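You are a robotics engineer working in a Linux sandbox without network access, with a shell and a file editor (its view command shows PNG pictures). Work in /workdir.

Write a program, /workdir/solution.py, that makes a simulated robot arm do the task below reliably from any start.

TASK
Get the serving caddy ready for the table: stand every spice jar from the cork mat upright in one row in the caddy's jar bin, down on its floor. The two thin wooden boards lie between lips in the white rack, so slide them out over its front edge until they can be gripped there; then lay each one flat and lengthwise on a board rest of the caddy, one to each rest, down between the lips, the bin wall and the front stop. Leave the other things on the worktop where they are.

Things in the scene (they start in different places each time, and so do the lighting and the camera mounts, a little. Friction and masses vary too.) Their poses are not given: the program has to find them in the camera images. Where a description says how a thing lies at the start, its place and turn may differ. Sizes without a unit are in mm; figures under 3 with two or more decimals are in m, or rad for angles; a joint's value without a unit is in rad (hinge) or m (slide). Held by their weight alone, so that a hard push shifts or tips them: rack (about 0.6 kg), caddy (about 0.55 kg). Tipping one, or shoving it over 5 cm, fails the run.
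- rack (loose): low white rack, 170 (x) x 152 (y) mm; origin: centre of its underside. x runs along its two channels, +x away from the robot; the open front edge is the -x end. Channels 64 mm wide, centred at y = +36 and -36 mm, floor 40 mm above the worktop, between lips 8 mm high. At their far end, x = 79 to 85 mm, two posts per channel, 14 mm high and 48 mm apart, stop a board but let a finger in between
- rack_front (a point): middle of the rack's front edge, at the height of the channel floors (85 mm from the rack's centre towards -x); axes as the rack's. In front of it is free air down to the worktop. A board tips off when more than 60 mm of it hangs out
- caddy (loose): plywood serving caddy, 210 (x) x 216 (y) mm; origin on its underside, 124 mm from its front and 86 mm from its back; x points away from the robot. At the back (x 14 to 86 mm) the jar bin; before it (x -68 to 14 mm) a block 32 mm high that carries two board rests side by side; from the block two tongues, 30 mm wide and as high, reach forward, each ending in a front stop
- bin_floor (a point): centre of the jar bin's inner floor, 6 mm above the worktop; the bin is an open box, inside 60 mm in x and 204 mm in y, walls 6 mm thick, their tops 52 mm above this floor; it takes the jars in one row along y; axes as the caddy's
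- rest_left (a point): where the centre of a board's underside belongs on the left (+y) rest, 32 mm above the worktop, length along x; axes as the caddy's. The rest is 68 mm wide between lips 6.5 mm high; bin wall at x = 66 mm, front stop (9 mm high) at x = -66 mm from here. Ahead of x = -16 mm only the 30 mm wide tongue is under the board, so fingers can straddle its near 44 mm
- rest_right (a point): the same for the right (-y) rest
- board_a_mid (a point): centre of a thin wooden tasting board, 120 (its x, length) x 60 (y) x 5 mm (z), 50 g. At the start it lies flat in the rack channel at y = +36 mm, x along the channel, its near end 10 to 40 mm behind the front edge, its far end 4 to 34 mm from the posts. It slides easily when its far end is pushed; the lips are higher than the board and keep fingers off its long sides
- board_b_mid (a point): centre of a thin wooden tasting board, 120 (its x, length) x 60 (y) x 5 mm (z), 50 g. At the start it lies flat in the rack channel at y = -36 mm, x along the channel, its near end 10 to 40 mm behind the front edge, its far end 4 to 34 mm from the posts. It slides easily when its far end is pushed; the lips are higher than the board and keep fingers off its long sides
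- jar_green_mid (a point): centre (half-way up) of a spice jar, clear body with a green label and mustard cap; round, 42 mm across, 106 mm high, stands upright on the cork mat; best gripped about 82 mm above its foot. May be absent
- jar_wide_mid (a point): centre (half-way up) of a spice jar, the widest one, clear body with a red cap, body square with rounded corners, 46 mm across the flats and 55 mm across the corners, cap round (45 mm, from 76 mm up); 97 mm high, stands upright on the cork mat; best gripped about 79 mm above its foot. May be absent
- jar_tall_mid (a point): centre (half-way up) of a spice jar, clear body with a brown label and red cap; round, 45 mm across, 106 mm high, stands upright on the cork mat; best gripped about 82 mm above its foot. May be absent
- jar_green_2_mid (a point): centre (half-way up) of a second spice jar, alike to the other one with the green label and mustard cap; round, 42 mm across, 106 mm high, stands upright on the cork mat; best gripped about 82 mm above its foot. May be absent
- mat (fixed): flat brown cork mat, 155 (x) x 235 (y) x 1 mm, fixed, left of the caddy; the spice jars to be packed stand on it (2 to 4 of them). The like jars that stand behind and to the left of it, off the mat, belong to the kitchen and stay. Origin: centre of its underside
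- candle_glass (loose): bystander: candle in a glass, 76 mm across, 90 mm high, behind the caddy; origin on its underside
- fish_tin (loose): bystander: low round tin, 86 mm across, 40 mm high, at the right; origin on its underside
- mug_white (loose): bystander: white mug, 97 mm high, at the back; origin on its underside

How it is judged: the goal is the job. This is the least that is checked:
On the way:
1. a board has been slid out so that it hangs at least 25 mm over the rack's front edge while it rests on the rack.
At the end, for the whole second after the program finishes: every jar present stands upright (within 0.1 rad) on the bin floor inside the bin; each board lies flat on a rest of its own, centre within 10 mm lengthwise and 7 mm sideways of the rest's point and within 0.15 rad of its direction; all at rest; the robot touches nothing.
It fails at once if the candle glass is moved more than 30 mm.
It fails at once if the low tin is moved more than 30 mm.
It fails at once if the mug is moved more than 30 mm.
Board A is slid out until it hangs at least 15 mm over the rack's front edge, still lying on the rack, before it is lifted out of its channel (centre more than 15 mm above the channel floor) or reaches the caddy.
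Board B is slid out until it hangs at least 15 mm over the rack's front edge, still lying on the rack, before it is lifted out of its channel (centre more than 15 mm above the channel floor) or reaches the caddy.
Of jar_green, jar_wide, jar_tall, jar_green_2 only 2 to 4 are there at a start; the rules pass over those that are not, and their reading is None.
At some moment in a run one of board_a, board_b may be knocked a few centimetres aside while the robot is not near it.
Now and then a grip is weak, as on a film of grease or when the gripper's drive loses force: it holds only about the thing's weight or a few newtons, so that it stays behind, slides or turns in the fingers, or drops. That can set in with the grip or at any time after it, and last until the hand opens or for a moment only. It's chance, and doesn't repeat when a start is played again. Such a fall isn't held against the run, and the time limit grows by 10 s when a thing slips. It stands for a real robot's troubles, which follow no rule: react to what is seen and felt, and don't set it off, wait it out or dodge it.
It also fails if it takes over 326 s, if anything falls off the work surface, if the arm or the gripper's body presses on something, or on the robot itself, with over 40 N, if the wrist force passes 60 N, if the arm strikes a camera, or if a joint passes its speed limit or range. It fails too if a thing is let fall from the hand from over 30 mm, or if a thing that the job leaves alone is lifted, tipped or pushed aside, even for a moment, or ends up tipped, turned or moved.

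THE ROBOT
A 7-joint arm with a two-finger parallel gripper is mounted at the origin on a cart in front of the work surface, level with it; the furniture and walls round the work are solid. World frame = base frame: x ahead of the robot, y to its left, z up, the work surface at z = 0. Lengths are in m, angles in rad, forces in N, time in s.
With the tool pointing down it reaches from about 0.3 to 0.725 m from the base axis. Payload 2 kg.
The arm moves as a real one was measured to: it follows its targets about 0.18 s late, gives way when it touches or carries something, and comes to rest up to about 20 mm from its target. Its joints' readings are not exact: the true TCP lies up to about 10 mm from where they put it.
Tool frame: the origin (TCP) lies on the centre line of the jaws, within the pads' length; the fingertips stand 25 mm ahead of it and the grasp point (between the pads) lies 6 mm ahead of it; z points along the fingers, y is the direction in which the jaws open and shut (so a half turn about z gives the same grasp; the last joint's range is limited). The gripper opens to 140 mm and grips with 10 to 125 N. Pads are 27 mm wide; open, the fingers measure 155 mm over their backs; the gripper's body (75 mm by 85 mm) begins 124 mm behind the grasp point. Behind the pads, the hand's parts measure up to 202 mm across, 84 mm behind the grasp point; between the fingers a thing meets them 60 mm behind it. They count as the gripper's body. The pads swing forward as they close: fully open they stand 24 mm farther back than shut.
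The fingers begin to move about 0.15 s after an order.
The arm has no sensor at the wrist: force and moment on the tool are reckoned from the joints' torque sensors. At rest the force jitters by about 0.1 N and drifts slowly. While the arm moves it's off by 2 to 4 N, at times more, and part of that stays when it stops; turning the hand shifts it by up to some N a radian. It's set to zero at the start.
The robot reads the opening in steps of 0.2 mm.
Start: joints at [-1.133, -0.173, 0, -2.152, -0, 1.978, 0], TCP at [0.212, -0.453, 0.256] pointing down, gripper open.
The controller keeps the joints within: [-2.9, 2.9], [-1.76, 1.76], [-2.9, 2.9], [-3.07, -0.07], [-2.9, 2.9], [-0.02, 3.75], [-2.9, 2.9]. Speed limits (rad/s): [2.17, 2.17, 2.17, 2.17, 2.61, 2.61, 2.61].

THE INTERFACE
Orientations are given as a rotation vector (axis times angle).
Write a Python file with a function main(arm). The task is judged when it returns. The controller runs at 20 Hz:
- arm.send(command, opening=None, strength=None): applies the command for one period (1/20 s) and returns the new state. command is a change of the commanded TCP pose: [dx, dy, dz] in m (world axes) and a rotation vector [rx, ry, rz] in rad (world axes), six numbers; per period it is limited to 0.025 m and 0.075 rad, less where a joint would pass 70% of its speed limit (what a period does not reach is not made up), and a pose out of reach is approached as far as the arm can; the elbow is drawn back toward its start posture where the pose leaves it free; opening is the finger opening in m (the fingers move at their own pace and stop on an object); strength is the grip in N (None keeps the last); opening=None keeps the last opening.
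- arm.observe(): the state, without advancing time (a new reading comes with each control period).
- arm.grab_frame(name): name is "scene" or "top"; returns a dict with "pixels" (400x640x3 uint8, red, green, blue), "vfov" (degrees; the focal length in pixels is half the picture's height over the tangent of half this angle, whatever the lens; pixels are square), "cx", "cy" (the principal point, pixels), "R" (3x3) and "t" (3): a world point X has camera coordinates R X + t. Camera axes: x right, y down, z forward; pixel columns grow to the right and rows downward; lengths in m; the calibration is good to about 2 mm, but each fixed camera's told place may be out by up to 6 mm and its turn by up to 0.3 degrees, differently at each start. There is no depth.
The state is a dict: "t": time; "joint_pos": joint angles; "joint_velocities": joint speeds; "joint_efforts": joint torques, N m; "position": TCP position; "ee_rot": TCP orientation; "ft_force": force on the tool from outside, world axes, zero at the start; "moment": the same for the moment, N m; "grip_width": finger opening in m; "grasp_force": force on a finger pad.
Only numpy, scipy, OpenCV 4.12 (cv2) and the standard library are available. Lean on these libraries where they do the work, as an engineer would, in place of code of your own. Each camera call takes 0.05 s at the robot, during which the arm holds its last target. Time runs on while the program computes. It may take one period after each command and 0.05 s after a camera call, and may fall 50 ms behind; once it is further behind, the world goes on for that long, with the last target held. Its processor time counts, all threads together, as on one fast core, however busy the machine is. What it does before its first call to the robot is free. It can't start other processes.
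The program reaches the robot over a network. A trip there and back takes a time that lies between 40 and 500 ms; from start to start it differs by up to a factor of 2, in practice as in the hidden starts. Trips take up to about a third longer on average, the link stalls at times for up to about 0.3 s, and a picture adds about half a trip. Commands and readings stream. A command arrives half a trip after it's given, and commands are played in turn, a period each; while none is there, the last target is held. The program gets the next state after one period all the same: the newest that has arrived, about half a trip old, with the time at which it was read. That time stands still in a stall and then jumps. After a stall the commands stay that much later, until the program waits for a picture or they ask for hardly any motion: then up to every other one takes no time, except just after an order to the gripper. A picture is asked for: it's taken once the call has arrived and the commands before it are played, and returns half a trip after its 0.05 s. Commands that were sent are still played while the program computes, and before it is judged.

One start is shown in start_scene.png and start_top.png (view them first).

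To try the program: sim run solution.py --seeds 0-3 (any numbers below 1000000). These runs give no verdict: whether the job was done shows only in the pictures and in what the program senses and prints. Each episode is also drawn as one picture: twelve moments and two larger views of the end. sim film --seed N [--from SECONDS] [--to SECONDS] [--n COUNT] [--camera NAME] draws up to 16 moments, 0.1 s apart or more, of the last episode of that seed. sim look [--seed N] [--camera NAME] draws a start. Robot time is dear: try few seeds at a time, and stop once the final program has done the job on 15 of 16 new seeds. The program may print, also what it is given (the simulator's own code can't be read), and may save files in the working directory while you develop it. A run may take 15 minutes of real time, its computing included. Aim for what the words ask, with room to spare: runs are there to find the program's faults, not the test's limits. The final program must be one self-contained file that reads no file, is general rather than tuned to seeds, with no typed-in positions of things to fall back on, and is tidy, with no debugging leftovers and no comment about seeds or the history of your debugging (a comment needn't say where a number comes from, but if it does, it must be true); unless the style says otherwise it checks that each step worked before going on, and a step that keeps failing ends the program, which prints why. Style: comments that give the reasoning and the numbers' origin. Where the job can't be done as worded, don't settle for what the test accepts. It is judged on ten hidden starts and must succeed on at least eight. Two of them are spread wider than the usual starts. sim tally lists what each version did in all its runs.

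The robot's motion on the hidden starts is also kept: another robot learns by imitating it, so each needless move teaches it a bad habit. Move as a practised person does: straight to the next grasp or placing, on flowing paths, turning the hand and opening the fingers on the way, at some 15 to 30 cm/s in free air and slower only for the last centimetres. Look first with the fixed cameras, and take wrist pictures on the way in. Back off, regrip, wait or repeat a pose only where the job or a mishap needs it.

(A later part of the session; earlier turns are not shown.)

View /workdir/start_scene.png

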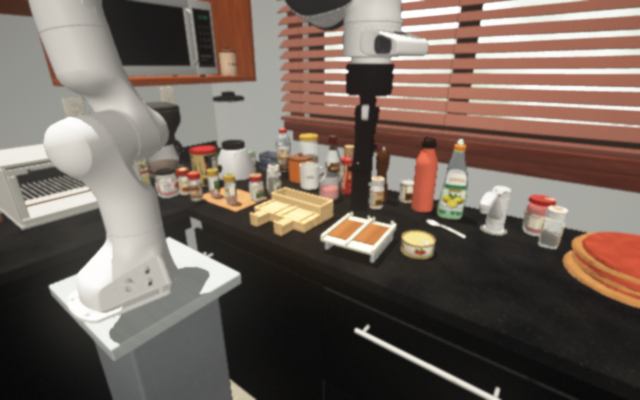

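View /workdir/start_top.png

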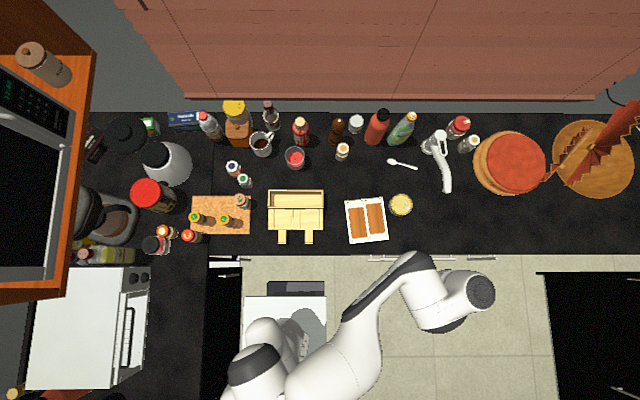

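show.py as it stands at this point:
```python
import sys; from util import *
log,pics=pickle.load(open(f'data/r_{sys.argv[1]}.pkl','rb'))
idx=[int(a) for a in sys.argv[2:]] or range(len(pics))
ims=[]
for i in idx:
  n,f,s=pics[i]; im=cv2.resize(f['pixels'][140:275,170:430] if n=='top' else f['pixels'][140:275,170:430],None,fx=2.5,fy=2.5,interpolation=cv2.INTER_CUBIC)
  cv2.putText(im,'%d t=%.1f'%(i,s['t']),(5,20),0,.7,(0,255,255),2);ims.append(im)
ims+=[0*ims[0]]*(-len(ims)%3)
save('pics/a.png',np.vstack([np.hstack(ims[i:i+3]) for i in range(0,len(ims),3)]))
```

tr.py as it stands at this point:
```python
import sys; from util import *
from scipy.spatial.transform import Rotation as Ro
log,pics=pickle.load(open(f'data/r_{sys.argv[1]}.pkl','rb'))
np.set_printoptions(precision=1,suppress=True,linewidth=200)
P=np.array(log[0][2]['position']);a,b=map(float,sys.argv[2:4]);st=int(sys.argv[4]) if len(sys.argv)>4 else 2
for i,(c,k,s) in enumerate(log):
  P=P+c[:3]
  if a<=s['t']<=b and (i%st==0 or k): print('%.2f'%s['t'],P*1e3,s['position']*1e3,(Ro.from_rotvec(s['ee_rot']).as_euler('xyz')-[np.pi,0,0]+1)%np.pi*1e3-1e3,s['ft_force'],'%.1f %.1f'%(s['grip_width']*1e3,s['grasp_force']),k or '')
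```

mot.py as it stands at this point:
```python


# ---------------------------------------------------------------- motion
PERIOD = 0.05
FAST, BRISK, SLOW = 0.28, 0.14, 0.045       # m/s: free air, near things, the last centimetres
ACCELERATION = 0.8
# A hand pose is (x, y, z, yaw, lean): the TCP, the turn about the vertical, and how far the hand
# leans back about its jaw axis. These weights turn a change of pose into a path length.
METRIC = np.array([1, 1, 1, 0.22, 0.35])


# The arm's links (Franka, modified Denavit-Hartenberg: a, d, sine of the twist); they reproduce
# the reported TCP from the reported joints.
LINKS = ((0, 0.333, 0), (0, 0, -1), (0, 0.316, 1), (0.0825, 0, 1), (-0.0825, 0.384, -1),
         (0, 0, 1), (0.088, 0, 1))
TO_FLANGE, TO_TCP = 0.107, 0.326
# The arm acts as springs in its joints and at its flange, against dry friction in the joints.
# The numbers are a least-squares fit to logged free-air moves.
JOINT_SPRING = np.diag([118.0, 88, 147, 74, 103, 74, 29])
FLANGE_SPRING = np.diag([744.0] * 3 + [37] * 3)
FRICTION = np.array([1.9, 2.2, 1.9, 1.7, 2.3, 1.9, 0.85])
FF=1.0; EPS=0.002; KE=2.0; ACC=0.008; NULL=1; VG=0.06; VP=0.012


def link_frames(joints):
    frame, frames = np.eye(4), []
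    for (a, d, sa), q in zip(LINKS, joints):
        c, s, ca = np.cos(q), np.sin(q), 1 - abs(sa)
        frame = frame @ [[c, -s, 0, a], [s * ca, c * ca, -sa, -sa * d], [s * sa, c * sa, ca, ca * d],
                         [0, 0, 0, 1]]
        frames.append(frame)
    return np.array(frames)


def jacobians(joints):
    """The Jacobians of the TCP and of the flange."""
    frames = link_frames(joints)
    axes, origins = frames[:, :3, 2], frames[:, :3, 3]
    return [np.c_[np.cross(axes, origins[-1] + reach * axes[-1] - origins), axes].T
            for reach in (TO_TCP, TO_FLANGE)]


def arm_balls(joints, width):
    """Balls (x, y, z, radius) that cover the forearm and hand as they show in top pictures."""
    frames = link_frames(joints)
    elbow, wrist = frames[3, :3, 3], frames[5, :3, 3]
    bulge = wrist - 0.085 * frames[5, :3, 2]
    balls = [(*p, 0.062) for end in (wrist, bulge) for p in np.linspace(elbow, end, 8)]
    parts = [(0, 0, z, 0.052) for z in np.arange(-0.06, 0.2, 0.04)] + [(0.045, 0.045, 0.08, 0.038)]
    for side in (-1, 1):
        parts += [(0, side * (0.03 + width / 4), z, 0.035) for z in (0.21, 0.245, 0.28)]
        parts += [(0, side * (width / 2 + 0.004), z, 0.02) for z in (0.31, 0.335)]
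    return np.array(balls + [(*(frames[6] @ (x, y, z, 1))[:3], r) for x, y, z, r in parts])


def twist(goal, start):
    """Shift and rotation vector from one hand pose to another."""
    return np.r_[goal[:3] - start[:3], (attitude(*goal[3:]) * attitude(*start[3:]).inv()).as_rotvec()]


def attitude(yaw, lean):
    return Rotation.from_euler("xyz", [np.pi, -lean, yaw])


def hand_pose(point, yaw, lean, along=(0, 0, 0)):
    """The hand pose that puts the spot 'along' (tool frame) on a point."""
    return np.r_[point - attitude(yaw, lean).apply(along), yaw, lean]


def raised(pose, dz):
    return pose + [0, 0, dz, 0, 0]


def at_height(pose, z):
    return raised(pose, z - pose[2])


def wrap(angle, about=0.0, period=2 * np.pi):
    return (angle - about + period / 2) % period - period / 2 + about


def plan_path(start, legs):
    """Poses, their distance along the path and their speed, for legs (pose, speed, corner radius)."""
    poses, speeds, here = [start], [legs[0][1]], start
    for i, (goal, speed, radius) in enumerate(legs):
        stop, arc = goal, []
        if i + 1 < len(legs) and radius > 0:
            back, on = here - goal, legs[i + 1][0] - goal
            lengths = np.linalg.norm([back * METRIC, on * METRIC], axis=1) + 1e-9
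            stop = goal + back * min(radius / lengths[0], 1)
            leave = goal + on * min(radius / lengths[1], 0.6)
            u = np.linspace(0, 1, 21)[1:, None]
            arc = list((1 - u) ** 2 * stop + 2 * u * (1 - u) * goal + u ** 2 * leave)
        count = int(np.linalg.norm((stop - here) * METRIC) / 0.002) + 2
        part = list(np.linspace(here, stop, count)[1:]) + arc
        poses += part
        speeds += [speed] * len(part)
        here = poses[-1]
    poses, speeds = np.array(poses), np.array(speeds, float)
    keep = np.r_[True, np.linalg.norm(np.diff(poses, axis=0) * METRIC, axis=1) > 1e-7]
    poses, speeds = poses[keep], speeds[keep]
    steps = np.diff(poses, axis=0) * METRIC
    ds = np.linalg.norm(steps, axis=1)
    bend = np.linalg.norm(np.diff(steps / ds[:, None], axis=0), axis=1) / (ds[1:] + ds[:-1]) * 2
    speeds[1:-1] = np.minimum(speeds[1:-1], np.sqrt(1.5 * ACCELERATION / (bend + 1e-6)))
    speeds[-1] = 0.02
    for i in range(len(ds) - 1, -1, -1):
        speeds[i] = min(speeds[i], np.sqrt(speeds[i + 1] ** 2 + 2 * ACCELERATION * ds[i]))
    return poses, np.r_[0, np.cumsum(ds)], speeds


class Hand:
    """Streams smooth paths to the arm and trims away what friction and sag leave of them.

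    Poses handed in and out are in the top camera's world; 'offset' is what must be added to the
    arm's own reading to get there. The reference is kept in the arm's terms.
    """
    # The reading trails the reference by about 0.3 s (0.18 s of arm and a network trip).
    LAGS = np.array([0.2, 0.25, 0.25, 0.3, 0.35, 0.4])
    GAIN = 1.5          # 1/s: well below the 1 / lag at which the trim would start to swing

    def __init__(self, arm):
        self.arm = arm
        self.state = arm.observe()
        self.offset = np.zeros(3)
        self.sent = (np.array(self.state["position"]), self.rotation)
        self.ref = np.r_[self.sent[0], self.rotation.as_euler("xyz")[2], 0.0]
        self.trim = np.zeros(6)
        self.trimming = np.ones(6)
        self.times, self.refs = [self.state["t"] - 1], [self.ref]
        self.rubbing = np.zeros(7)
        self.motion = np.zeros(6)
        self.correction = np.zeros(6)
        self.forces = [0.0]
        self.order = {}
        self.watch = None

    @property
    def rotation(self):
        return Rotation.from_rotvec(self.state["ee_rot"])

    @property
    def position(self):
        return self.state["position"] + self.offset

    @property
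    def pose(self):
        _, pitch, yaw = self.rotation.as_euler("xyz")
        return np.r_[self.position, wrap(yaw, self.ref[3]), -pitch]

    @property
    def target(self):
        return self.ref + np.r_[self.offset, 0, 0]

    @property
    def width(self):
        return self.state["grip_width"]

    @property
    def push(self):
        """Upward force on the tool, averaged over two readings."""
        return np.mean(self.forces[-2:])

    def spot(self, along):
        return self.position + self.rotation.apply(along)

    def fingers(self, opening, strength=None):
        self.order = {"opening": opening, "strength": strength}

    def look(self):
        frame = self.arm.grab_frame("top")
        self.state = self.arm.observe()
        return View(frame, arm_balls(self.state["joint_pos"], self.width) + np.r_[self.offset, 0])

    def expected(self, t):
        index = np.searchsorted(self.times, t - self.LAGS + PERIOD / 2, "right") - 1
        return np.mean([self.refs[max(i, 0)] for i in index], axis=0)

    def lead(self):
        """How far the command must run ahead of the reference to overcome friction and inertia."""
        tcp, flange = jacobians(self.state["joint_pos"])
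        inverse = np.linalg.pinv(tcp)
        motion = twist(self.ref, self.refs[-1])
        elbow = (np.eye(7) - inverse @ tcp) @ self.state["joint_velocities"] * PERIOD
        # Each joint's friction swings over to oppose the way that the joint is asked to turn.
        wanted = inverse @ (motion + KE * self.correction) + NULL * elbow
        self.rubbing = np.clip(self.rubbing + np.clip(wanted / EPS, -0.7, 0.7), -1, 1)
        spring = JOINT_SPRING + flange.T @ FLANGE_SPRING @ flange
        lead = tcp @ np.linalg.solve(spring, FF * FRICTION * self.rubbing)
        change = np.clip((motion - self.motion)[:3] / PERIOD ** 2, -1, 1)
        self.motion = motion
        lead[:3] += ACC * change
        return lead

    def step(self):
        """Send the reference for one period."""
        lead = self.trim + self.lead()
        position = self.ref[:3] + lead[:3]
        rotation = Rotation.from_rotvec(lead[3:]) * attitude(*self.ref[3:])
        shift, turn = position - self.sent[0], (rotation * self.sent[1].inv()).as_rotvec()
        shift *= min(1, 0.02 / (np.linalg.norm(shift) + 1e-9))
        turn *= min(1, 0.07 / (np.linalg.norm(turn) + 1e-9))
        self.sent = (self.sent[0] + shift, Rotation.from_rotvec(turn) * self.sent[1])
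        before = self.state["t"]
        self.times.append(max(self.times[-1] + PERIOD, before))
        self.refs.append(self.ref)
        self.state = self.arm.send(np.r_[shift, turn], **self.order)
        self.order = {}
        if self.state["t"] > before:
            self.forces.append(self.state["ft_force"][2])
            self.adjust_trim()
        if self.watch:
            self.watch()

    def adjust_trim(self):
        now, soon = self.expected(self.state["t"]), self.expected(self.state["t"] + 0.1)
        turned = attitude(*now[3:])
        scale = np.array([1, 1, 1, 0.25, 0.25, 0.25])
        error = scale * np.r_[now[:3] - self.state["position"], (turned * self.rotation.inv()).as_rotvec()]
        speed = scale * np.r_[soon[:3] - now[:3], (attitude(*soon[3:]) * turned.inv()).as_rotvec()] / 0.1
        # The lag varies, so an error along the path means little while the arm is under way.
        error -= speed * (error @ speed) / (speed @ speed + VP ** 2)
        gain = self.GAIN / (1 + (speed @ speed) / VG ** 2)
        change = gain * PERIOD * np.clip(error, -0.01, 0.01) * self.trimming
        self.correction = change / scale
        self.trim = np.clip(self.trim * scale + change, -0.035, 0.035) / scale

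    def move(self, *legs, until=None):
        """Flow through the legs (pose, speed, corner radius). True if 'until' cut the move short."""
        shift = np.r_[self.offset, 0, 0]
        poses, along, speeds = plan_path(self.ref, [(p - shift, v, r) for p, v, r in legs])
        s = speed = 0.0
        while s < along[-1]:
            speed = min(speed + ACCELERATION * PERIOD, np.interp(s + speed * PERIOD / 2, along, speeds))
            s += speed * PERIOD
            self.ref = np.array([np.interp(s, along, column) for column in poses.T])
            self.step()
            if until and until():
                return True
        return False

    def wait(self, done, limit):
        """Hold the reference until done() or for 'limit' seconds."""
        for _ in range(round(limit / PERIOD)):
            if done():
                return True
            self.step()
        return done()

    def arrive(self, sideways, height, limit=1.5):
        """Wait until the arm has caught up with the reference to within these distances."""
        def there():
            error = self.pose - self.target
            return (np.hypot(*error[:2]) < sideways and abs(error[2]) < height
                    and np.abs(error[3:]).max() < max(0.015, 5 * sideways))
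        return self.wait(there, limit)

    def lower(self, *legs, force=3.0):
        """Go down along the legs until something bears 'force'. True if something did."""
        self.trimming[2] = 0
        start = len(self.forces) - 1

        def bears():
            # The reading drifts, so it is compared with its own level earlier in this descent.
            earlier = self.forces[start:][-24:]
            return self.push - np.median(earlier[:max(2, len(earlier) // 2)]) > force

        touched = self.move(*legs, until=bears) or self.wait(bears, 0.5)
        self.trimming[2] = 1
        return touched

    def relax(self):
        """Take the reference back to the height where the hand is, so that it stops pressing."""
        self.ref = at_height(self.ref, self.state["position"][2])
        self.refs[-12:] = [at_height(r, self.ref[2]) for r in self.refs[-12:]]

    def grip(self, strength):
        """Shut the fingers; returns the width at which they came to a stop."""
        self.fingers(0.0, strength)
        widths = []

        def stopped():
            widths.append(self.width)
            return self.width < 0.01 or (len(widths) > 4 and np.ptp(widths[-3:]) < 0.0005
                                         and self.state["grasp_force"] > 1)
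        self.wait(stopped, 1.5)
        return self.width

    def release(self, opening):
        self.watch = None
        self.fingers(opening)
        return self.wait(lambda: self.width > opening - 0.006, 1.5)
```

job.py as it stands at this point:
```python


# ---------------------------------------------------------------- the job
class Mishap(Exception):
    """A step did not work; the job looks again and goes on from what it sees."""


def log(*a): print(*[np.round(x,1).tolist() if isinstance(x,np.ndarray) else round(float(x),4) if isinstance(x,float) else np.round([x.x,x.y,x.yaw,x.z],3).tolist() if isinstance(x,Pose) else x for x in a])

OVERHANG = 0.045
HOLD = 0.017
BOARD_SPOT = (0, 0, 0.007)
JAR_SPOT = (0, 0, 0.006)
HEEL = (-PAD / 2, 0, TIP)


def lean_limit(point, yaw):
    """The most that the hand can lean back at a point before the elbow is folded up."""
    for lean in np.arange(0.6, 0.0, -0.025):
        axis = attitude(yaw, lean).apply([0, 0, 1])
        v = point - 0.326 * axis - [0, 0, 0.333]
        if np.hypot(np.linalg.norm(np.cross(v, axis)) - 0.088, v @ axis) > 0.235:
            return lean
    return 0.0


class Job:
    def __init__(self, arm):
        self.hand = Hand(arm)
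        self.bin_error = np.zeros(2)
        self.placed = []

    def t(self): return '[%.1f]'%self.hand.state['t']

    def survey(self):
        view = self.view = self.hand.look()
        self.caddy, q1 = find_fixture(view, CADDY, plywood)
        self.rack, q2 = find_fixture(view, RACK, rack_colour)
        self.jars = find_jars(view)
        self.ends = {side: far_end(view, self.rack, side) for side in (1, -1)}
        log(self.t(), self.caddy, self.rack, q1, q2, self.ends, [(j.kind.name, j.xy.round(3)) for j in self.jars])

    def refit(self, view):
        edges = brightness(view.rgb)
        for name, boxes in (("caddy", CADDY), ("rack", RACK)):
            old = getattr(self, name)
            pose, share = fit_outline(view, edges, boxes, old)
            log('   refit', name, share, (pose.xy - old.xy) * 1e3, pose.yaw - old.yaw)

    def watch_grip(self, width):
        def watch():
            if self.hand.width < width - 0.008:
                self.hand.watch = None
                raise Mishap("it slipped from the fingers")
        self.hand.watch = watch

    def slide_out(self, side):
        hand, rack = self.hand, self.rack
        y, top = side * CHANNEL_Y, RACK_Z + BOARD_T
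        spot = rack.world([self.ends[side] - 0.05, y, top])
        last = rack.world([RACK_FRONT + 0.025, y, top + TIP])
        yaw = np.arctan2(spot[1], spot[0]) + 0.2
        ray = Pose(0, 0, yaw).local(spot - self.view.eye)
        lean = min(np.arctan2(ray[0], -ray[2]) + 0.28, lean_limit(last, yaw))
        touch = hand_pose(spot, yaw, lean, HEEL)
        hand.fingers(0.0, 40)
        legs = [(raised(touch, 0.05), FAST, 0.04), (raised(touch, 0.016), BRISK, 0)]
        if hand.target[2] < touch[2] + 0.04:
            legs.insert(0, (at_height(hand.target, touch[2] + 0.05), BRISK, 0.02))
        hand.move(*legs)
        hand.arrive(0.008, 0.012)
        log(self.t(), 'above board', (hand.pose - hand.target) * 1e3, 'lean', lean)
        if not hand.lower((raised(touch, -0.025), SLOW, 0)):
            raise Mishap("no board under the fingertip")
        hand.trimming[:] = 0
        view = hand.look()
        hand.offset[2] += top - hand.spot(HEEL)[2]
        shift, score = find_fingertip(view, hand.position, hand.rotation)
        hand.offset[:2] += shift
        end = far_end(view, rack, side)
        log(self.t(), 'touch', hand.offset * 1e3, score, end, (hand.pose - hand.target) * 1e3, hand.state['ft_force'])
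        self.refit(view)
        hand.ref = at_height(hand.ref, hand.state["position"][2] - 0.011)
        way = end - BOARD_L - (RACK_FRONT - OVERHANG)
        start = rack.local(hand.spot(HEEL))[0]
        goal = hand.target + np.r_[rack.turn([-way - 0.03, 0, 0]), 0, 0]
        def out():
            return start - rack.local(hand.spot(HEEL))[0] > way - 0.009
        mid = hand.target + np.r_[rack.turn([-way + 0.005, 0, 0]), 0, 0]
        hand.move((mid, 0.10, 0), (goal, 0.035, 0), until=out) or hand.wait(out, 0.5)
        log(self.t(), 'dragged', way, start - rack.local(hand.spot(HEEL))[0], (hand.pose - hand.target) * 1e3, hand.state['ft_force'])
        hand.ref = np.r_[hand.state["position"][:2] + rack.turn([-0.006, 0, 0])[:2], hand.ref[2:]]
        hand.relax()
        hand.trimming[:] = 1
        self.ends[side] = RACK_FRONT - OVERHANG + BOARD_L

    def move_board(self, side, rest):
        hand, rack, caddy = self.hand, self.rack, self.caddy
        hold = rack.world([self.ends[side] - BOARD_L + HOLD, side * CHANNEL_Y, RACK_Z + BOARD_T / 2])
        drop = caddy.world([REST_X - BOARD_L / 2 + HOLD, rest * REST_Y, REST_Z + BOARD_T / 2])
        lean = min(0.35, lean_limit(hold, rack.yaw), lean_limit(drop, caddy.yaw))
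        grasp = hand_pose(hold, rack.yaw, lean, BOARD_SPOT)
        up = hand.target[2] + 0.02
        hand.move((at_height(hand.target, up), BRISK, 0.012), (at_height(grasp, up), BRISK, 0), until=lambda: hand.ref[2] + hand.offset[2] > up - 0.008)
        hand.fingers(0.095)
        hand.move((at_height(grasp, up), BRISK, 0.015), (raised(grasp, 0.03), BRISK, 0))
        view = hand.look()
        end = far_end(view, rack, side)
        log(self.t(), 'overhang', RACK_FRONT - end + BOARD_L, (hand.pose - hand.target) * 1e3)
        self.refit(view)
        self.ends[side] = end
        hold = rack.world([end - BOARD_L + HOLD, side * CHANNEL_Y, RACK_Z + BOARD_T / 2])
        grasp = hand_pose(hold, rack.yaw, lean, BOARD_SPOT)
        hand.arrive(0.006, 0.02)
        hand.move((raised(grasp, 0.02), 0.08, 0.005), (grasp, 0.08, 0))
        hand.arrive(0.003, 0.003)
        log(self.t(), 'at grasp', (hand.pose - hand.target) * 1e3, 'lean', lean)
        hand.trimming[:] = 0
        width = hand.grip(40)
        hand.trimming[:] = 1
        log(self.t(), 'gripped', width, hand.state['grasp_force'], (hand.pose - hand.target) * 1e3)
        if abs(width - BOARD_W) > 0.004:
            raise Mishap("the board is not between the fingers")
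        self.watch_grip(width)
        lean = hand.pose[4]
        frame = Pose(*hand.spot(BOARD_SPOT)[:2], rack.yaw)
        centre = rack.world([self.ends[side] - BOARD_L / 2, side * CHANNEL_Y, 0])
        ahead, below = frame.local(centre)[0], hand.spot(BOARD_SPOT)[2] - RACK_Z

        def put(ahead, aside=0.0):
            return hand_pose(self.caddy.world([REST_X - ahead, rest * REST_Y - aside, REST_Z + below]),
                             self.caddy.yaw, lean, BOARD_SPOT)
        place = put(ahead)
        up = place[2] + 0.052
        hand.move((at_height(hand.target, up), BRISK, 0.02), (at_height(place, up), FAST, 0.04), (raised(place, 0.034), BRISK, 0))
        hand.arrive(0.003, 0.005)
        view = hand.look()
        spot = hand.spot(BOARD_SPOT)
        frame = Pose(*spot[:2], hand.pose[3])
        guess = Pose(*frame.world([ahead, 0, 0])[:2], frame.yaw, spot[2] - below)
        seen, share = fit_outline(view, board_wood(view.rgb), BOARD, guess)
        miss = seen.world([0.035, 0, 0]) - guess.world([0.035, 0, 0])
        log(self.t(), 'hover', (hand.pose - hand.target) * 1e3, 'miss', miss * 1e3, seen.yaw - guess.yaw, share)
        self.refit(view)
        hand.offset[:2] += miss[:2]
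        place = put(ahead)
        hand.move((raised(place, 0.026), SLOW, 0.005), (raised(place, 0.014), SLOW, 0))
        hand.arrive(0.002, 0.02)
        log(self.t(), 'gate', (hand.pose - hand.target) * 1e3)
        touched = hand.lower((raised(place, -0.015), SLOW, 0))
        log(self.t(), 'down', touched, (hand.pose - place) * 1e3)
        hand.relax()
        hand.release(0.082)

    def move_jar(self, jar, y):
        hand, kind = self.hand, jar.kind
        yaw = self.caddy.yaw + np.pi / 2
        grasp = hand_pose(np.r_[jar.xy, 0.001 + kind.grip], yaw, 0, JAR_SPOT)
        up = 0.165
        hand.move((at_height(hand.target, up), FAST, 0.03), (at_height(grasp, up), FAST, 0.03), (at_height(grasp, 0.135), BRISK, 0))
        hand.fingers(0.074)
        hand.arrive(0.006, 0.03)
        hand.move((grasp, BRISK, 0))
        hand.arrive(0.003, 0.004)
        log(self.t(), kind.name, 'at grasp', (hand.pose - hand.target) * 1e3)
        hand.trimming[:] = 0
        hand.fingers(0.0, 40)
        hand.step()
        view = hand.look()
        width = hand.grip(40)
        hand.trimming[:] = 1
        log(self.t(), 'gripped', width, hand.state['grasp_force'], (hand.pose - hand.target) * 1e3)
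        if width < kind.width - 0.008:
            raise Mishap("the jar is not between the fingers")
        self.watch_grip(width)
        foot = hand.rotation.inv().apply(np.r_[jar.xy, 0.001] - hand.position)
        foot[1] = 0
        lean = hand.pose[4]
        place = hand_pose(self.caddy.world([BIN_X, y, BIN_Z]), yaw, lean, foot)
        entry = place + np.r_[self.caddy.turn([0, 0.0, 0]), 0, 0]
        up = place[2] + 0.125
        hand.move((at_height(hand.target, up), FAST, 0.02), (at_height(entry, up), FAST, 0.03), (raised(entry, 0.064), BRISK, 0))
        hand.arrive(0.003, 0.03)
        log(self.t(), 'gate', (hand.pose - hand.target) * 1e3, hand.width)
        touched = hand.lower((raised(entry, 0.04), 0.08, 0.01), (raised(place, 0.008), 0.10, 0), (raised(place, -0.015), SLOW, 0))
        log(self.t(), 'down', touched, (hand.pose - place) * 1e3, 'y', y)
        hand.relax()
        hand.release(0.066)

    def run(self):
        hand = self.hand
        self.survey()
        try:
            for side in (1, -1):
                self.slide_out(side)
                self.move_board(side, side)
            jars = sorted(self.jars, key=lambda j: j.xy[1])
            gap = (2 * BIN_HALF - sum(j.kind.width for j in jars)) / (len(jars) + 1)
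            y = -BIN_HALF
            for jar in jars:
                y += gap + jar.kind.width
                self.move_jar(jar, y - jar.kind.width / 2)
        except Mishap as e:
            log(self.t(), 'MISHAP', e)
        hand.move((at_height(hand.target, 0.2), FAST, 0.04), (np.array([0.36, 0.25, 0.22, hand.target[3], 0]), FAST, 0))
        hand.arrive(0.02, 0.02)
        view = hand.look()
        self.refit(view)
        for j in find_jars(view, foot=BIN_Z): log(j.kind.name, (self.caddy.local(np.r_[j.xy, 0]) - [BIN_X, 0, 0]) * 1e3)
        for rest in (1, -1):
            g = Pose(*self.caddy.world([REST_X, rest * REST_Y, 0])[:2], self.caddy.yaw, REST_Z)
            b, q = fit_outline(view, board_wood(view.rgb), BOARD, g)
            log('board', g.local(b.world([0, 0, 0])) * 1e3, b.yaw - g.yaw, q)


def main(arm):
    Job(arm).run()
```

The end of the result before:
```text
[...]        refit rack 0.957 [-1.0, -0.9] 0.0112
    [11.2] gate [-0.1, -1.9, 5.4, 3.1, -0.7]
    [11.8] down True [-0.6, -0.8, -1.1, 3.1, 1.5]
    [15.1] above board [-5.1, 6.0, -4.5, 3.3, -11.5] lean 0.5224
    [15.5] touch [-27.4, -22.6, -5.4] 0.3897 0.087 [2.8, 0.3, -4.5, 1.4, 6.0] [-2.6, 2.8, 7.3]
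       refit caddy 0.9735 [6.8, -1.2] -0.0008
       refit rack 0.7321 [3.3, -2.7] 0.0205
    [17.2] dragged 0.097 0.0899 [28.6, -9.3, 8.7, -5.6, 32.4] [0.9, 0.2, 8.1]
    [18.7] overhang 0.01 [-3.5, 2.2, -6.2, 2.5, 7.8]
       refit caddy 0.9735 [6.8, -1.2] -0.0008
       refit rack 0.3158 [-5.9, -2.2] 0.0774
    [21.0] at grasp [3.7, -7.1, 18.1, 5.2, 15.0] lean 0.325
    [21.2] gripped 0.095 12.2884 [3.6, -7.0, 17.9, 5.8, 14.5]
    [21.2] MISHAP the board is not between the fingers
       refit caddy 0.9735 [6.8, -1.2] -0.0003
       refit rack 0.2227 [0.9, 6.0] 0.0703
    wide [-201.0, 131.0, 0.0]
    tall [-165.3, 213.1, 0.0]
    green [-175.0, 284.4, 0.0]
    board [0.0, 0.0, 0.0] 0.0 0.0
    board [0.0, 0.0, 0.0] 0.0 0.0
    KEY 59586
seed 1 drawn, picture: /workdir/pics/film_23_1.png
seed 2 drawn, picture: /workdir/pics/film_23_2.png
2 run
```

```bash
cd /workdir; python3 show.py 70545; python3 tr.py 70545 10.7 15 2
```

View /workdir/pics/a.png

```text
10.70 [442.5   0.8  58.6] [439.1   3.8  67.6] [   1.5 -350.8  141.3] [0.8 5.2 0.6] 58.2 40.2 
10.80 [443.6   0.8  52.9] [437.9   3.8  62.9] [   1.8 -348.9  141.3] [1.3 4.7 1. ] 58.2 40.2 
10.90 [446.2   1.5  50.1] [436.4   3.8  59.4] [   1.6 -344.1  141. ] [1.5 5.5 0.9] 58.2 40.2 
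11.00 [448.7   2.2  46.4] [436.4   2.8  56.6] [  -0.5 -347.3  140.1] [1.1 5.3 0.7] 58.2 40.2 
11.10 [448.7   1.9  41.8] [435.3   2.7  52.7] [  -0.8 -346.4  141.2] [0.6 5.9 0.1] 58.2 40.2 
11.20 [448.8   1.7  37.3] [435.1   2.9  49.5] [  -0.4 -347.5  141.4] [0.2 4.6 1.2] 58.2 40.2 
11.30 [448.9   1.4  32.7] [435.8   3.4  46.3] [   1.  -349.9  141.3] [0.7 4.2 0.5] 58.2 40.2 
11.40 [448.7   1.8  50.9] [438.1   3.5  44.6] [   0.5 -356.8  141. ] [-0.4  5.   6.1] 58.2 40.5 {'opening': 0.082, 'strength': None}
11.50 [442.5   3.6  47.4] [441.1   3.9  44.5] [   0.6 -366.7  140.2] [-1.9  4.6 10.2] 58.2 40.9 
11.60 [438.3   4.3  49.3] [442.6   4.1  44.6] [   0.4 -371.9  140.6] [-2.5  5.1  8.7] 58.2 40.9 
11.70 [437.5   4.2  49.3] [441.2   3.8  42.5] [   2.2 -367.2  139.4] [-0.2  4.9  1. ] 76.3 0.0 
11.75 [437.2   4.2  57.9] [440.1   3.7  40.5] [   1.7 -362.4  142.4] [0.6 6.  0.2] 81.8 0.0 {'opening': 0.0, 'strength': 40}
11.80 [437.    4.2  62.2] [439.2   3.2  38.9] [   0.8 -358.3  145.1] [-0.2  4.8  0.4] 82.1 0.0 
11.90 [436.8   4.3  72.6] [437.9   2.6  37.2] [  -1.1 -352.6  148.2] [0.8 4.3 1. ] 82.1 0.0 
12.00 [436.6   4.3  83.5] [438.4   4.1  37.2] [  -2.6 -346.7  153.7] [0.7 4.6 0.2] 78.0 0.0 
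12.10 [436.3   3.9  97.5] [439.7   5.9  40.4] [   3.1 -338.7  152.8] [ 0.5  4.7 -0.3] 58.4 40.6 
12.20 [436.    3.3 111.4] [439.7   6.2  46.9] [  10.  -332.9  149.3] [-0.1  5.3 -0.6] 58.4 40.5 
12.30 [437.5  -4.2 124. ] [439.6   6.5  56.8] [  16.5 -329.1  146.9] [-0.1  4.7  0.9] 58.4 40.5 
12.40 [442.3 -16.5 127. ] [439.6   6.7  69.8] [  20.9 -327.3  145.5] [ 0.5  5.  -0.2] 58.4 40.5 
12.50 [453.7 -33.9 129.6] [440.6   5.6  85.5] [  19.  -331.8  146.1] [0.4 6.5 1.3] 58.4 40.5 
12.60 [461.4 -56.4 131. ] [442.2  -0.3 100.1] [  12.2 -341.4  143.3] [-0.1  6.4  1.8] 58.4 40.5 
12.70 [466.7 -75.3 131.5] [445.6 -11.1 109.7] [   1.8 -356.6  131.5] [-0.4  6.9  1.4] 58.4 40.5 
12.80 [ 473.  -102.7  131.4] [448.5 -25.8 113.6] [   0.8 -364.4  104.5] [0.2 6.8 0.1] 58.4 40.5 
12.90 [ 479.3 -129.5  131.3] [451.8 -45.2 116.2] [   4.5 -371.9   68.6] [1.3 6.1 0.2] 58.4 40.5 
13.00 [ 485.8 -155.4  131.3] [456.4 -67.2 118.2] [   4.4 -382.7   32.9] [0.  4.4 1.6] 58.4 40.5 
13.10 [ 492.2 -181.4  131.3] [462.  -92.1 119.3] [  -2.  -392.7    1.1] [-0.6  5.5  0.8] 58.4 40.5 
13.20 [ 498.6 -207.2  131.3] [ 467.9 -117.8  119.5] [  -5.1 -402.6  -34.5] [-0.4  5.8  1.6] 58.4 40.5 
13.30 [ 505.  -233.1  131.3] [ 474.3 -143.6  119.5] [  -5.6 -413.3  -72.3] [-0.3  5.4  0.9] 58.4 40.5 
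13.40 [ 511.4 -259.   131.2] [ 480.9 -169.3  119.3] [  -6.7 -423.3 -108.6] [0.4 3.7 1.1] 58.4 40.5 
13.50 [ 517.9 -284.5  131.3] [ 487.2 -194.9  119. ] [  -9.3 -432.7 -143.4] [0.2 5.3 1.8] 58.4 40.5 
13.60 [ 524.9 -308.4  130.4] [ 493.5 -220.6  118.7] [ -13.4 -441.5 -176.6] [0.6 5.  1.2] 58.4 40.5 
13.70 [ 528.9 -319.5  121.9] [ 499.8 -246.2  118.5] [ -16.1 -451.  -211.9] [ 0.3  4.6 -0.1] 58.4 40.5 
13.80 [ 532.2 -324.9  112.9] [ 506.4 -270.9  118.4] [ -12.7 -462.7 -253.8] [1.3 3.7 0.8] 58.4 40.5 
13.90 [ 535.1 -329.4  108.5] [ 512.9 -293.2  116.9] [  -6.7 -477.1 -297. ] [-0.4  4.1  1.2] 58.4 40.5 
14.00 [ 535.3 -332.9  105.4] [ 517.6 -309.   111. ] [  -4.  -486.5 -326.6] [0.5 3.1 1.9] 58.4 40.5 
14.10 [ 534.8 -332.8  100.5] [ 520.9 -317.3  100.9] [  -3.7 -490.1 -340.9] [-0.5  3.8  0.3] 58.4 40.5 
14.20 [ 533.6 -333.    97.3] [ 523.5 -321.5   91.6] [  -5.4 -485.  -343.3] [1.1 4.7 0.7] 58.4 40.5 
14.30 [ 534.2 -336.9   93. ] [ 525.7 -324.3   85.7] [  -5.6 -483.6 -345.9] [-0.7  3.7  0.3] 58.4 40.5 
14.40 [ 534.1 -337.5   89.3] [ 526.2 -325.6   81.4] [  -3.3 -478.9 -349.1] [-0.7  4.1  0.7] 58.4 40.5 
14.50 [ 534.  -337.8   84.7] [ 526.8 -326.7   79.2] [  -1.  -481.  -353.9] [-2.6  6.   5.6] 58.4 43.3 
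14.82 [ 525.5 -338.8   64.4] [ 528.9 -328.8   79. ] [   0.3 -501.9 -353.4] [-2.2  6.7  8.7] 58.4 44.1 
14.93 [ 513.8 -336.2   75.3] [ 529.5 -329.3   79. ] [   0.7 -504.2 -353.4] [-3.   7.2  8.5] 58.4 44.1
```

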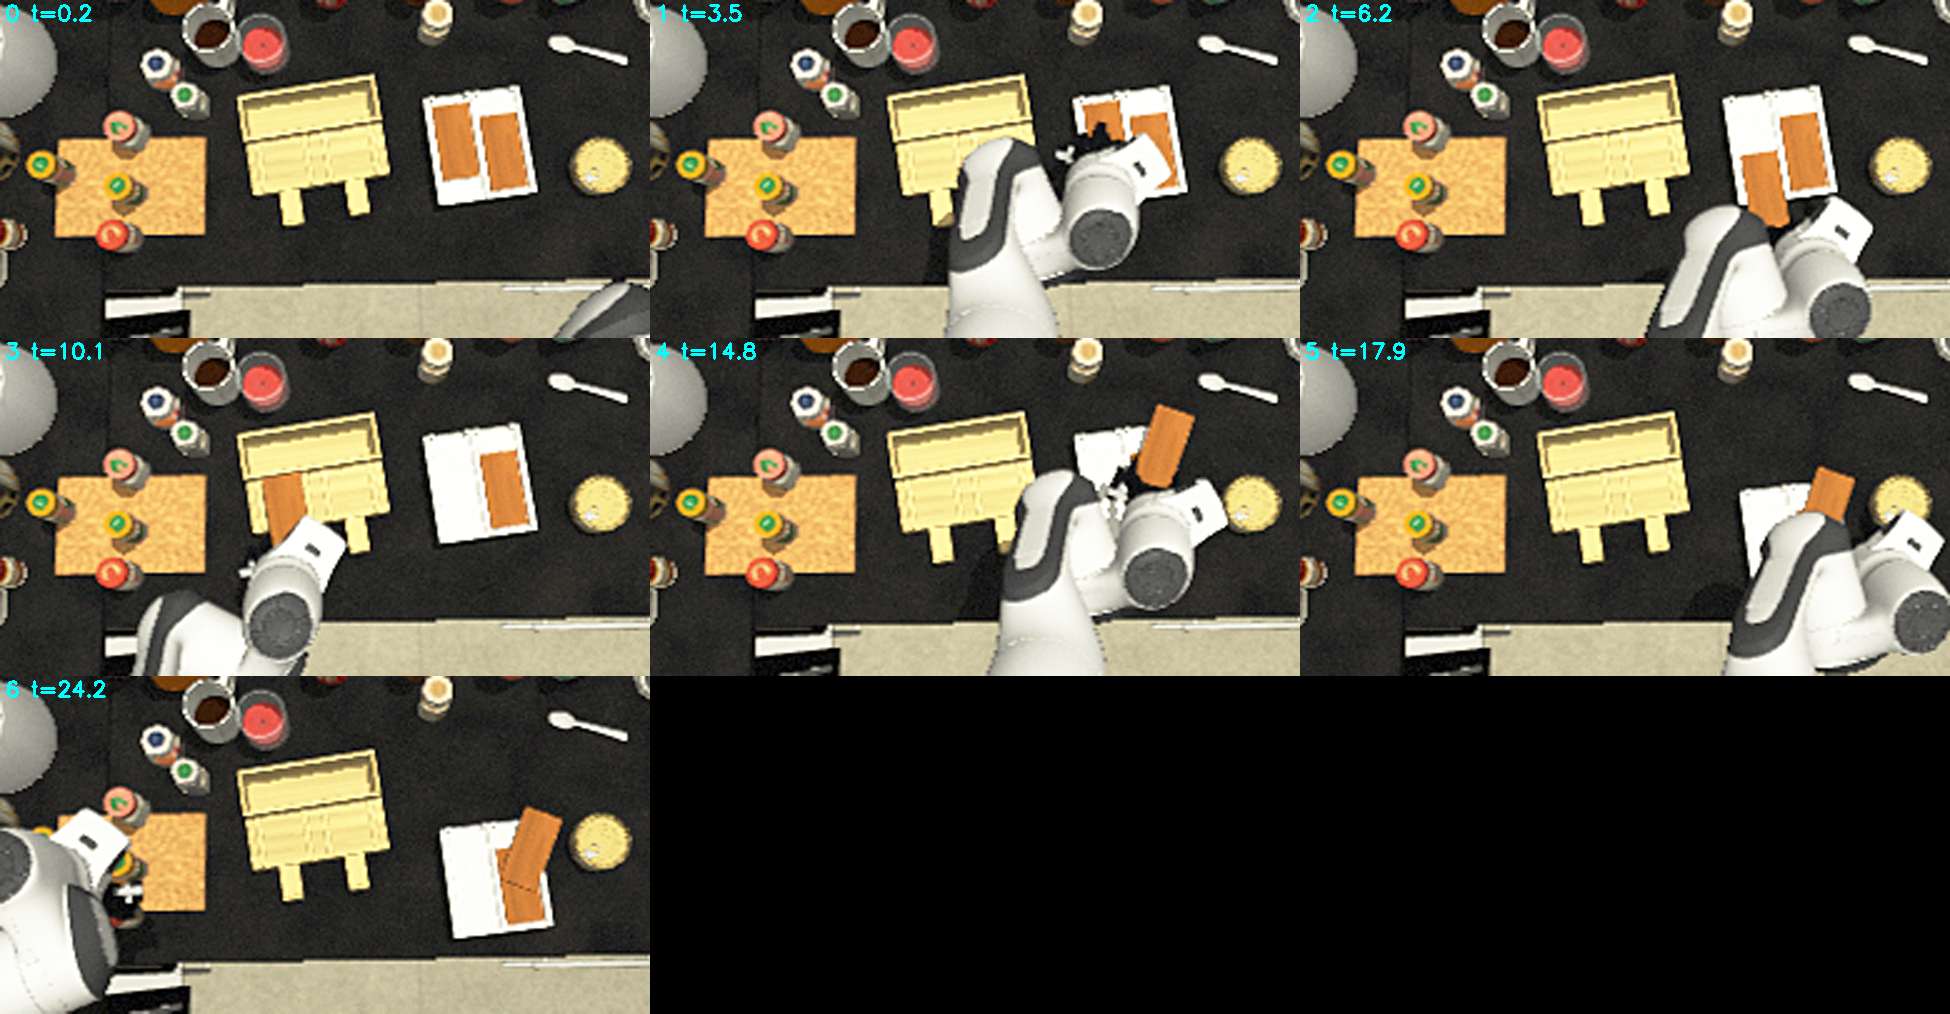

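```bash
cd /workdir; python3 - <<'E'
s=open('mot.py').read()
s=s.replace('''    def fingers(self, opening, strength=None):
        self.order = {"opening": opening, "strength": strength}
''','''    def fingers(self, opening, strength=None, above=-1.0):
        """Order the fingers with the next command, or as soon as the TCP is above a height."""
        self.order, self.order_height = {"opening": opening, "strength": strength}, above
''').replace('''        self.state = self.arm.send(np.r_[shift, turn], **self.order)
        self.order = {}
''','''        order = {}
        if self.position[2] > self.order_height:
            order, self.order = self.order, {}
        self.state = self.arm.send(np.r_[shift, turn], **order)
''').replace('''        self.order = {}
        self.watch''','''        self.order, self.order_height = {}, 0.0
        self.watch''')
s=s.replace("def lower(self, *legs, force=3.0)","def lower(self, *legs, force=3.0, linger=0.5)").replace("self.wait(bears, 0.5)","self.wait(bears, linger)")
s=s.replace("hand.ref","hand.ref").replace('''self.ref = at_height(self.ref, self.state["position"][2])''','''self.ref = at_height(self.ref, max(self.ref[2], self.state["position"][2]))''')
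open('mot.py','w').write(s)
s=open('job.py').read()
s=s.replace("hand.fingers(0.0, 40)\n        legs","hand.fingers(0.0, 40, above=0.075)\n        legs")
s=s.replace("touched = hand.lower((raised(place, -0.015), SLOW, 0))","touched = hand.lower((raised(place, -0.002), SLOW, 0), linger=0.25)")
s=s.replace("(raised(place, -0.015), SLOW, 0))","(raised(place, -0.002), SLOW, 0), linger=0.25)")
s=s.replace('''        hand.move((at_height(hand.target, up), FAST, 0.03), (at_height(grasp, up), FAST, 0.03), (at_height(grasp, 0.135), BRISK, 0))
        hand.fingers(0.074)
''','''        hand.fingers(0.074, above=0.14)
        hand.move((at_height(hand.target, up), FAST, 0.03), (at_height(grasp, up), FAST, 0.03), (at_height(grasp, 0.135), BRISK, 0))
''')
s=s.replace("np.array([0.36, 0.25, 0.22, hand.target[3], 0])","np.array([0.30, 0.25, 0.22, hand.target[3], 0])")
open('job.py','w').write(s)
E
cat vis.py mot.py job.py rec.py > dev.py; sim run dev.py --seeds 1-3 | grep -v refit
```

```text
seed 1: ran (57.65 s, 0.22 s of it while the program computed)
  peaks (forces smoothed over 0.04 s; joint_speed as a share of its limit): {'wrist_N': 10.84, 'joint_speed': 0.56}
  printed:
    [0.2] [0.53, -0.024, 0.144, 0.0] [0.516, -0.282, 0.121, 0.0] 0.9906 0.9844 {1: np.float64(0.06800000000000013), -1: np.float64(0.04300000000000011)} [('wide', array([0.545, 0.265])), ('tall', array([0.383, 0.27 ])), ('green', array([0.488, 0.376])), ('green', array([0.454, 0.263]))]
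    [2.8] above board [-5.1, 5.2, -2.6, 0.1, -8.7] lean 0.4732
    [3.6] touch [-12.0, 15.0, -4.6] 0.7673 0.072 [6.6, -2.3, 15.4, 3.7, 24.1] [-2.2, 7.3, 10.6]
    [4.9] dragged 0.082 0.0756 [23.3, -0.6, 10.7, 1.1, 10.9] [1.6, 5.1, 5.8]
    [6.3] overhang 0.045 [1.7, -0.7, 5.7, -12.0, 9.1]
    [7.1] at grasp [-1.3, 1.5, 1.8, 2.0, -5.3] lean 0.35
    [7.6] gripped 0.058 40.2986 [-0.1, -0.5, -1.1, 3.0, -2.0]
    [10.2] hover [0.3, 2.2, -1.4, -6.0, -1.6] miss [0.5, -5.6, 0.0] 0.0041 0.9701
    [10.8] gate [1.5, 0.5, 9.2, -2.4, 3.5]
    [11.5] down False [-0.9, 0.9, 1.4, -1.3, 0.9]
    [14.4] above board [-2.4, 5.2, 10.1, 4.1, 1.9] lean 0.4869
    [15.3] touch [-11.5, 15.4, -5.0] 0.7683 0.045 [4.0, -3.1, 15.7, 0.7, 20.8] [-3.2, 6.2, 9.2]
    [16.2] dragged 0.055 0.0476 [20.9, -4.0, 10.8, -2.2, 18.9] [0.3, 4.9, 4.8]
    [17.9] overhang 0.046 [0.5, 1.7, 7.1, -12.6, 8.1]
    [18.9] at grasp [-3.0, -0.2, 0.1, -0.9, -4.9] lean 0.35
    [19.5] gripped 0.058 40.606 [1.0, -0.5, 0.8, 3.0, 1.4]
    [21.5] hover [-4.3, 0.4, 0.8, 6.4, -6.9] miss [4.0, -2.8, 0.0] 0.0031 1.0
    [22.1] gate [-1.2, -0.1, 10.4, -2.9, -0.4]
    [22.7] down False [-0.3, 0.7, 1.5, -1.6, 0.1]
    [26.9] green at grasp [1.2, 0.2, 3.4, 1.8, 0.1]
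    [27.4] gripped 0.0397 39.4972 [1.7, 1.3, 0.9, 2.0, 0.7]
    [30.0] gate [-1.9, 1.1, 19.8, 0.1, 3.8] 0.0397
    [31.2] down False [0.8, 0.4, 1.4, 2.3, 0.1] y -0.0752
    [34.5] wide at grasp [0.5, 0.5, 3.4, -1.9, 0.4]
    [35.1] gripped 0.0484 40.1371 [1.3, 1.2, -0.2, -1.5, 1.6]
    [37.4] gate [-0.6, 0.4, 21.1, -1.5, 2.3] 0.0484
    [38.5] down True [-1.0, 0.1, 0.8, 0.7, -0.4] y -0.0254
    [41.9] tall at grasp [-1.3, -0.6, 3.8, -1.6, -2.5]
    [42.4] gripped 0.043 39.7172 [0.8, 0.4, -0.2, -0.6, 0.7]
    [44.8] gate [-2.5, -0.1, 13.3, -1.6, 2.8] 0.043
    [46.0] down True [0.3, 0.5, 2.0, 0.9, 0.9] y 0.0259
    [49.4] green at grasp [0.9, 1.1, 2.2, -1.7, 0.4]
    [50.0] gripped 0.0397 39.9053 [1.5, 1.1, -0.2, -1.2, 0.4]
    [52.4] gate [-0.7, 0.8, 25.2, -2.2, 2.1] 0.0397
    [53.6] down True [0.0, 0.1, 0.8, 0.8, -0.3] y 0.0752
    wide [-1.2, -21.9, 0.0]
    tall [-1.7, 31.8, 0.0]
    green [-1.0, -69.7, 0.0]
    green [-4.0, 79.2, 0.0]
    board [1.9, 0.7, 0.0] 0.0169 0.963
    board [-6.8, 4.0, 0.0] -0.0171 0.9815
    KEY 70545
seed 2: ran (58.29 s, 0.27 s of it while the program computed)
  peaks (forces smoothed over 0.04 s; joint_speed as a share of its limit): {'wrist_N': 10.96, 'joint_speed': 0.59}
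  printed:
    [0.2] [0.525, -0.006, -0.181, 0.0] [0.511, -0.377, -0.165, 0.0] 0.9767 0.9609 {1: np.float64(0.051000000000000115), -1: np.float64(0.04700000000000011)} [('wide', array([0.401, 0.149])), ('tall', array([0.451, 0.225])), ('green', array([0.452, 0.301])), ('green', array([0.499, 0.388]))]
    [2.6] above board [-5.0, 5.1, -2.7, -2.4, -9.1] lean 0.501
    [3.4] touch [-2.0, 6.0, -4.9] 0.7987 0.054 [6.2, -3.5, 13.4, 5.7, 20.1] [-0.9, 2.3, 9.3]
    [4.4] dragged 0.064 0.0555 [23.7, -7.8, 10.4, 0.8, 24.3] [3.2, 1.7, 6.0]
    [5.7] overhang 0.045 [-2.8, 1.9, 1.5, -8.4, 2.4]
    [6.9] at grasp [-1.4, 1.1, -2.9, -0.1, -5.2] lean 0.35
    [7.4] gripped 0.0584 39.6682 [0.5, -1.5, -0.9, 2.0, 0.9]
    [10.3] hover [1.0, 1.2, -1.0, 1.3, -5.2] miss [-0.2, -6.0, 0.0] -0.0165 1.0
    [10.9] gate [0.5, -1.9, 7.8, 2.8, -0.6]
    [11.5] down False [-1.1, -1.2, 1.9, -0.4, -2.8]
    [14.8] above board [1.0, 4.3, 9.3, 3.0, 5.8] lean 0.5224
    [15.8] touch [-2.2, 8.0, -5.3] 0.8082 0.049 [5.3, -2.4, 15.7, 3.1, 21.5] [-2.6, 2.5, 7.3]
    [16.7] dragged 0.059 0.0504 [21.2, -6.4, 10.6, -4.5, 19.6] [1.0, 0.7, 2.7]
    [18.2] overhang 0.045 [-1.8, 1.7, 6.7, -11.0, 13.5]
    [19.3] at grasp [-2.3, 1.4, -0.5, 0.2, -4.7] lean 0.325
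    [19.8] gripped 0.0582 39.7396 [-0.2, -1.1, 0.1, 2.4, 1.3]
    [22.7] hover [-0.6, 1.4, -0.6, -4.7, -3.2] miss [0.8, -7.0, 0.0] -0.0503 0.8382
    [23.2] gate [-0.1, -1.7, 10.6, -3.7, 0.9]
    [23.9] down False [-2.8, -0.7, -0.2, -2.9, -3.2]
    [27.6] wide at grasp [0.8, -1.1, 2.5, 4.6, -2.5]
    [28.2] gripped 0.0453 39.7614 [1.5, 0.6, -0.8, 3.7, 0.3]
    [30.5] gate [-2.0, 0.9, 13.2, 1.9, 0.7] 0.0453
    [31.7] down False [1.0, 0.1, 2.2, 1.4, 0.6] y -0.0732
    [34.9] tall at grasp [-0.9, -0.2, 2.9, -2.0, -2.3]
    [35.5] gripped 0.043 39.6574 [0.1, 0.7, -1.4, -1.3, 0.4]
    [37.8] gate [-2.4, 1.0, 21.1, -1.4, 1.8] 0.043
    [39.0] down True [0.2, 0.8, 1.8, 0.9, 1.5] y -0.0219
    [42.4] green at grasp [1.5, 1.3, 2.8, -1.8, -0.5]
    [43.0] gripped 0.0397 39.4186 [1.5, 1.6, -0.9, -1.0, 1.0]
    [45.3] gate [-0.9, 1.0, 22.1, -2.2, 2.2] 0.0397
    [46.5] down True [0.6, 0.8, 1.4, 1.2, 1.0] y 0.0274
    [50.1] green at grasp [1.6, 1.5, 3.3, -1.5, -0.4]
    [50.6] gripped 0.0397 39.4139 [2.0, 1.3, -0.1, -1.6, 0.9]
    [53.0] gate [0.1, 0.7, 21.9, -2.3, 2.1] 0.0397
    [54.1] down True [-0.8, -0.0, 0.2, 0.4, -1.2] y 0.0752
    wide [2.3, -68.0, 0.0]
    tall [0.8, -17.4, 0.0]
    green [0.8, 32.0, 0.0]
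    green [-0.1, 79.9, 0.0]
    board [-0.7, 2.4, 0.0] -0.027 0.9444
    board [-8.1, 2.6, 0.0] -0.0064 0.9259
    KEY 59586
seed 3: ran (58.95 s, 0.24 s of it while the program computed)
  peaks (forces smoothed over 0.04 s; joint_speed as a share of its limit): {'wrist_N': 10.19, 'joint_speed': 0.43}
  printed:
    [0.2] [0.482, -0.065, -0.136, 0.0] [0.551, -0.387, 0.032, 0.0] 0.9906 0.9725 {1: np.float64(0.06400000000000013), -1: np.float64(0.05900000000000012)} [('wide', array([0.365, 0.257])), ('tall', array([0.411, 0.142])), ('green', array([0.471, 0.364])), ('green', array([0.529, 0.209]))]
    [2.7] above board [-4.7, 4.5, -4.9, -8.3, -7.8] lean 0.522
    [3.5] touch [-6.0, 2.0, -5.2] 0.7733 0.066 [5.0, -2.1, 11.4, -1.7, 15.5] [-4.0, 1.5, 6.0]
    [4.7] dragged 0.076 0.0691 [23.9, -3.0, 9.5, 16.2, 25.5] [0.0, 1.4, 3.9]
    [6.4] overhang 0.046 [2.7, -4.4, -1.2, -0.6, 11.5]
    [7.1] at grasp [-0.9, -0.4, 0.6, 0.2, -1.5] lean 0.225
    [7.6] gripped 0.0584 39.8208 [-1.4, -0.9, -4.4, 4.6, -3.0]
    [10.6] hover [0.1, 0.0, -2.5, -4.2, -1.9] miss [0.4, -7.8, 0.0] -0.0197 0.9655
    [11.1] gate [0.5, -1.0, 10.4, -0.7, 0.1]
    [11.8] down True [-1.8, -1.1, -0.4, -3.4, -1.7]
    [15.0] above board [-5.0, 5.9, 8.0, 4.4, -5.0] lean 0.5493
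    [15.9] touch [-4.6, 3.2, -5.6] 0.7856 0.059 [5.5, -1.0, 15.6, 5.2, 17.6] [-2.6, 1.8, 7.7]
    [17.1] dragged 0.069 0.0611 [22.8, -2.7, 10.0, -1.3, 24.4] [0.7, 1.3, 3.0]
    [18.9] overhang 0.043 [1.4, 1.4, 4.4, -6.0, 12.4]
    [19.7] at grasp [-0.3, 2.8, 1.4, -1.4, 1.3] lean 0.225
    [20.2] gripped 0.0584 39.6571 [-0.5, -0.7, -1.2, 3.0, -0.3]
    [23.1] hover [-1.3, 0.5, -0.6, 1.0, -0.3] miss [-4.6, -6.9, 0.0] -0.0062 0.8929
    [23.6] gate [-0.9, -1.3, 12.8, 2.7, 4.1]
    [24.3] down False [-2.0, 1.4, 0.1, -1.2, -3.1]
    [28.1] tall at grasp [0.6, -0.8, 2.4, 4.6, 4.7]
    [28.6] gripped 0.043 39.5954 [1.4, 0.4, -1.5, 3.6, 4.4]
    [30.9] gate [-1.5, 1.2, 16.8, 1.2, 4.3] 0.043
    [32.1] down True [0.6, 0.3, 1.8, 1.7, 2.2] y -0.0737
    [35.5] green at grasp [0.9, 0.4, 1.7, -1.6, -0.5]
    [36.0] gripped 0.0397 39.4613 [1.5, 0.8, -0.9, -1.0, 0.2]
    [38.3] gate [-0.5, 1.0, 25.0, -1.9, 1.3] 0.0397
    [39.4] down True [-1.1, 0.2, 0.7, 0.5, -0.4] y -0.0244
    [42.9] wide at grasp [-0.6, -1.0, 1.9, -1.7, -3.4]
    [43.4] gripped 0.0435 40.6534 [0.4, 0.6, -0.5, -0.6, 0.1]
    [45.9] gate [-2.6, 1.1, 18.0, -1.4, 1.9] 0.0435
    [47.0] down True [0.4, 1.1, 1.8, 0.9, 2.1] y 0.0254
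    [50.6] green at grasp [1.7, 1.2, 3.7, -1.6, -0.2]
    [51.1] gripped 0.0397 39.5016 [1.8, 1.2, -0.3, -1.2, 0.5]
    [53.7] gate [-0.1, 0.6, 21.5, -1.6, 1.4] 0.0397
    [54.8] down True [-1.0, 0.1, 0.5, 0.5, -0.5] y 0.0752
    wide [4.7, 33.8, 0.0]
    tall [4.7, -68.6, 0.0]
    green [2.7, -20.3, 0.0]
    green [0.5, 81.4, 0.0]
    board [-1.2, 0.7, 0.0] -0.0365 0.963
    board [-2.1, 3.8, 0.0] -0.004 0.963
    KEY 54097
seed 1 drawn, picture: /workdir/pics/film_26_1.png
seed 2 drawn, picture: /workdir/pics/film_26_2.png
seed 3 drawn, picture: /workdir/pics/film_26_3.png
3 run
```

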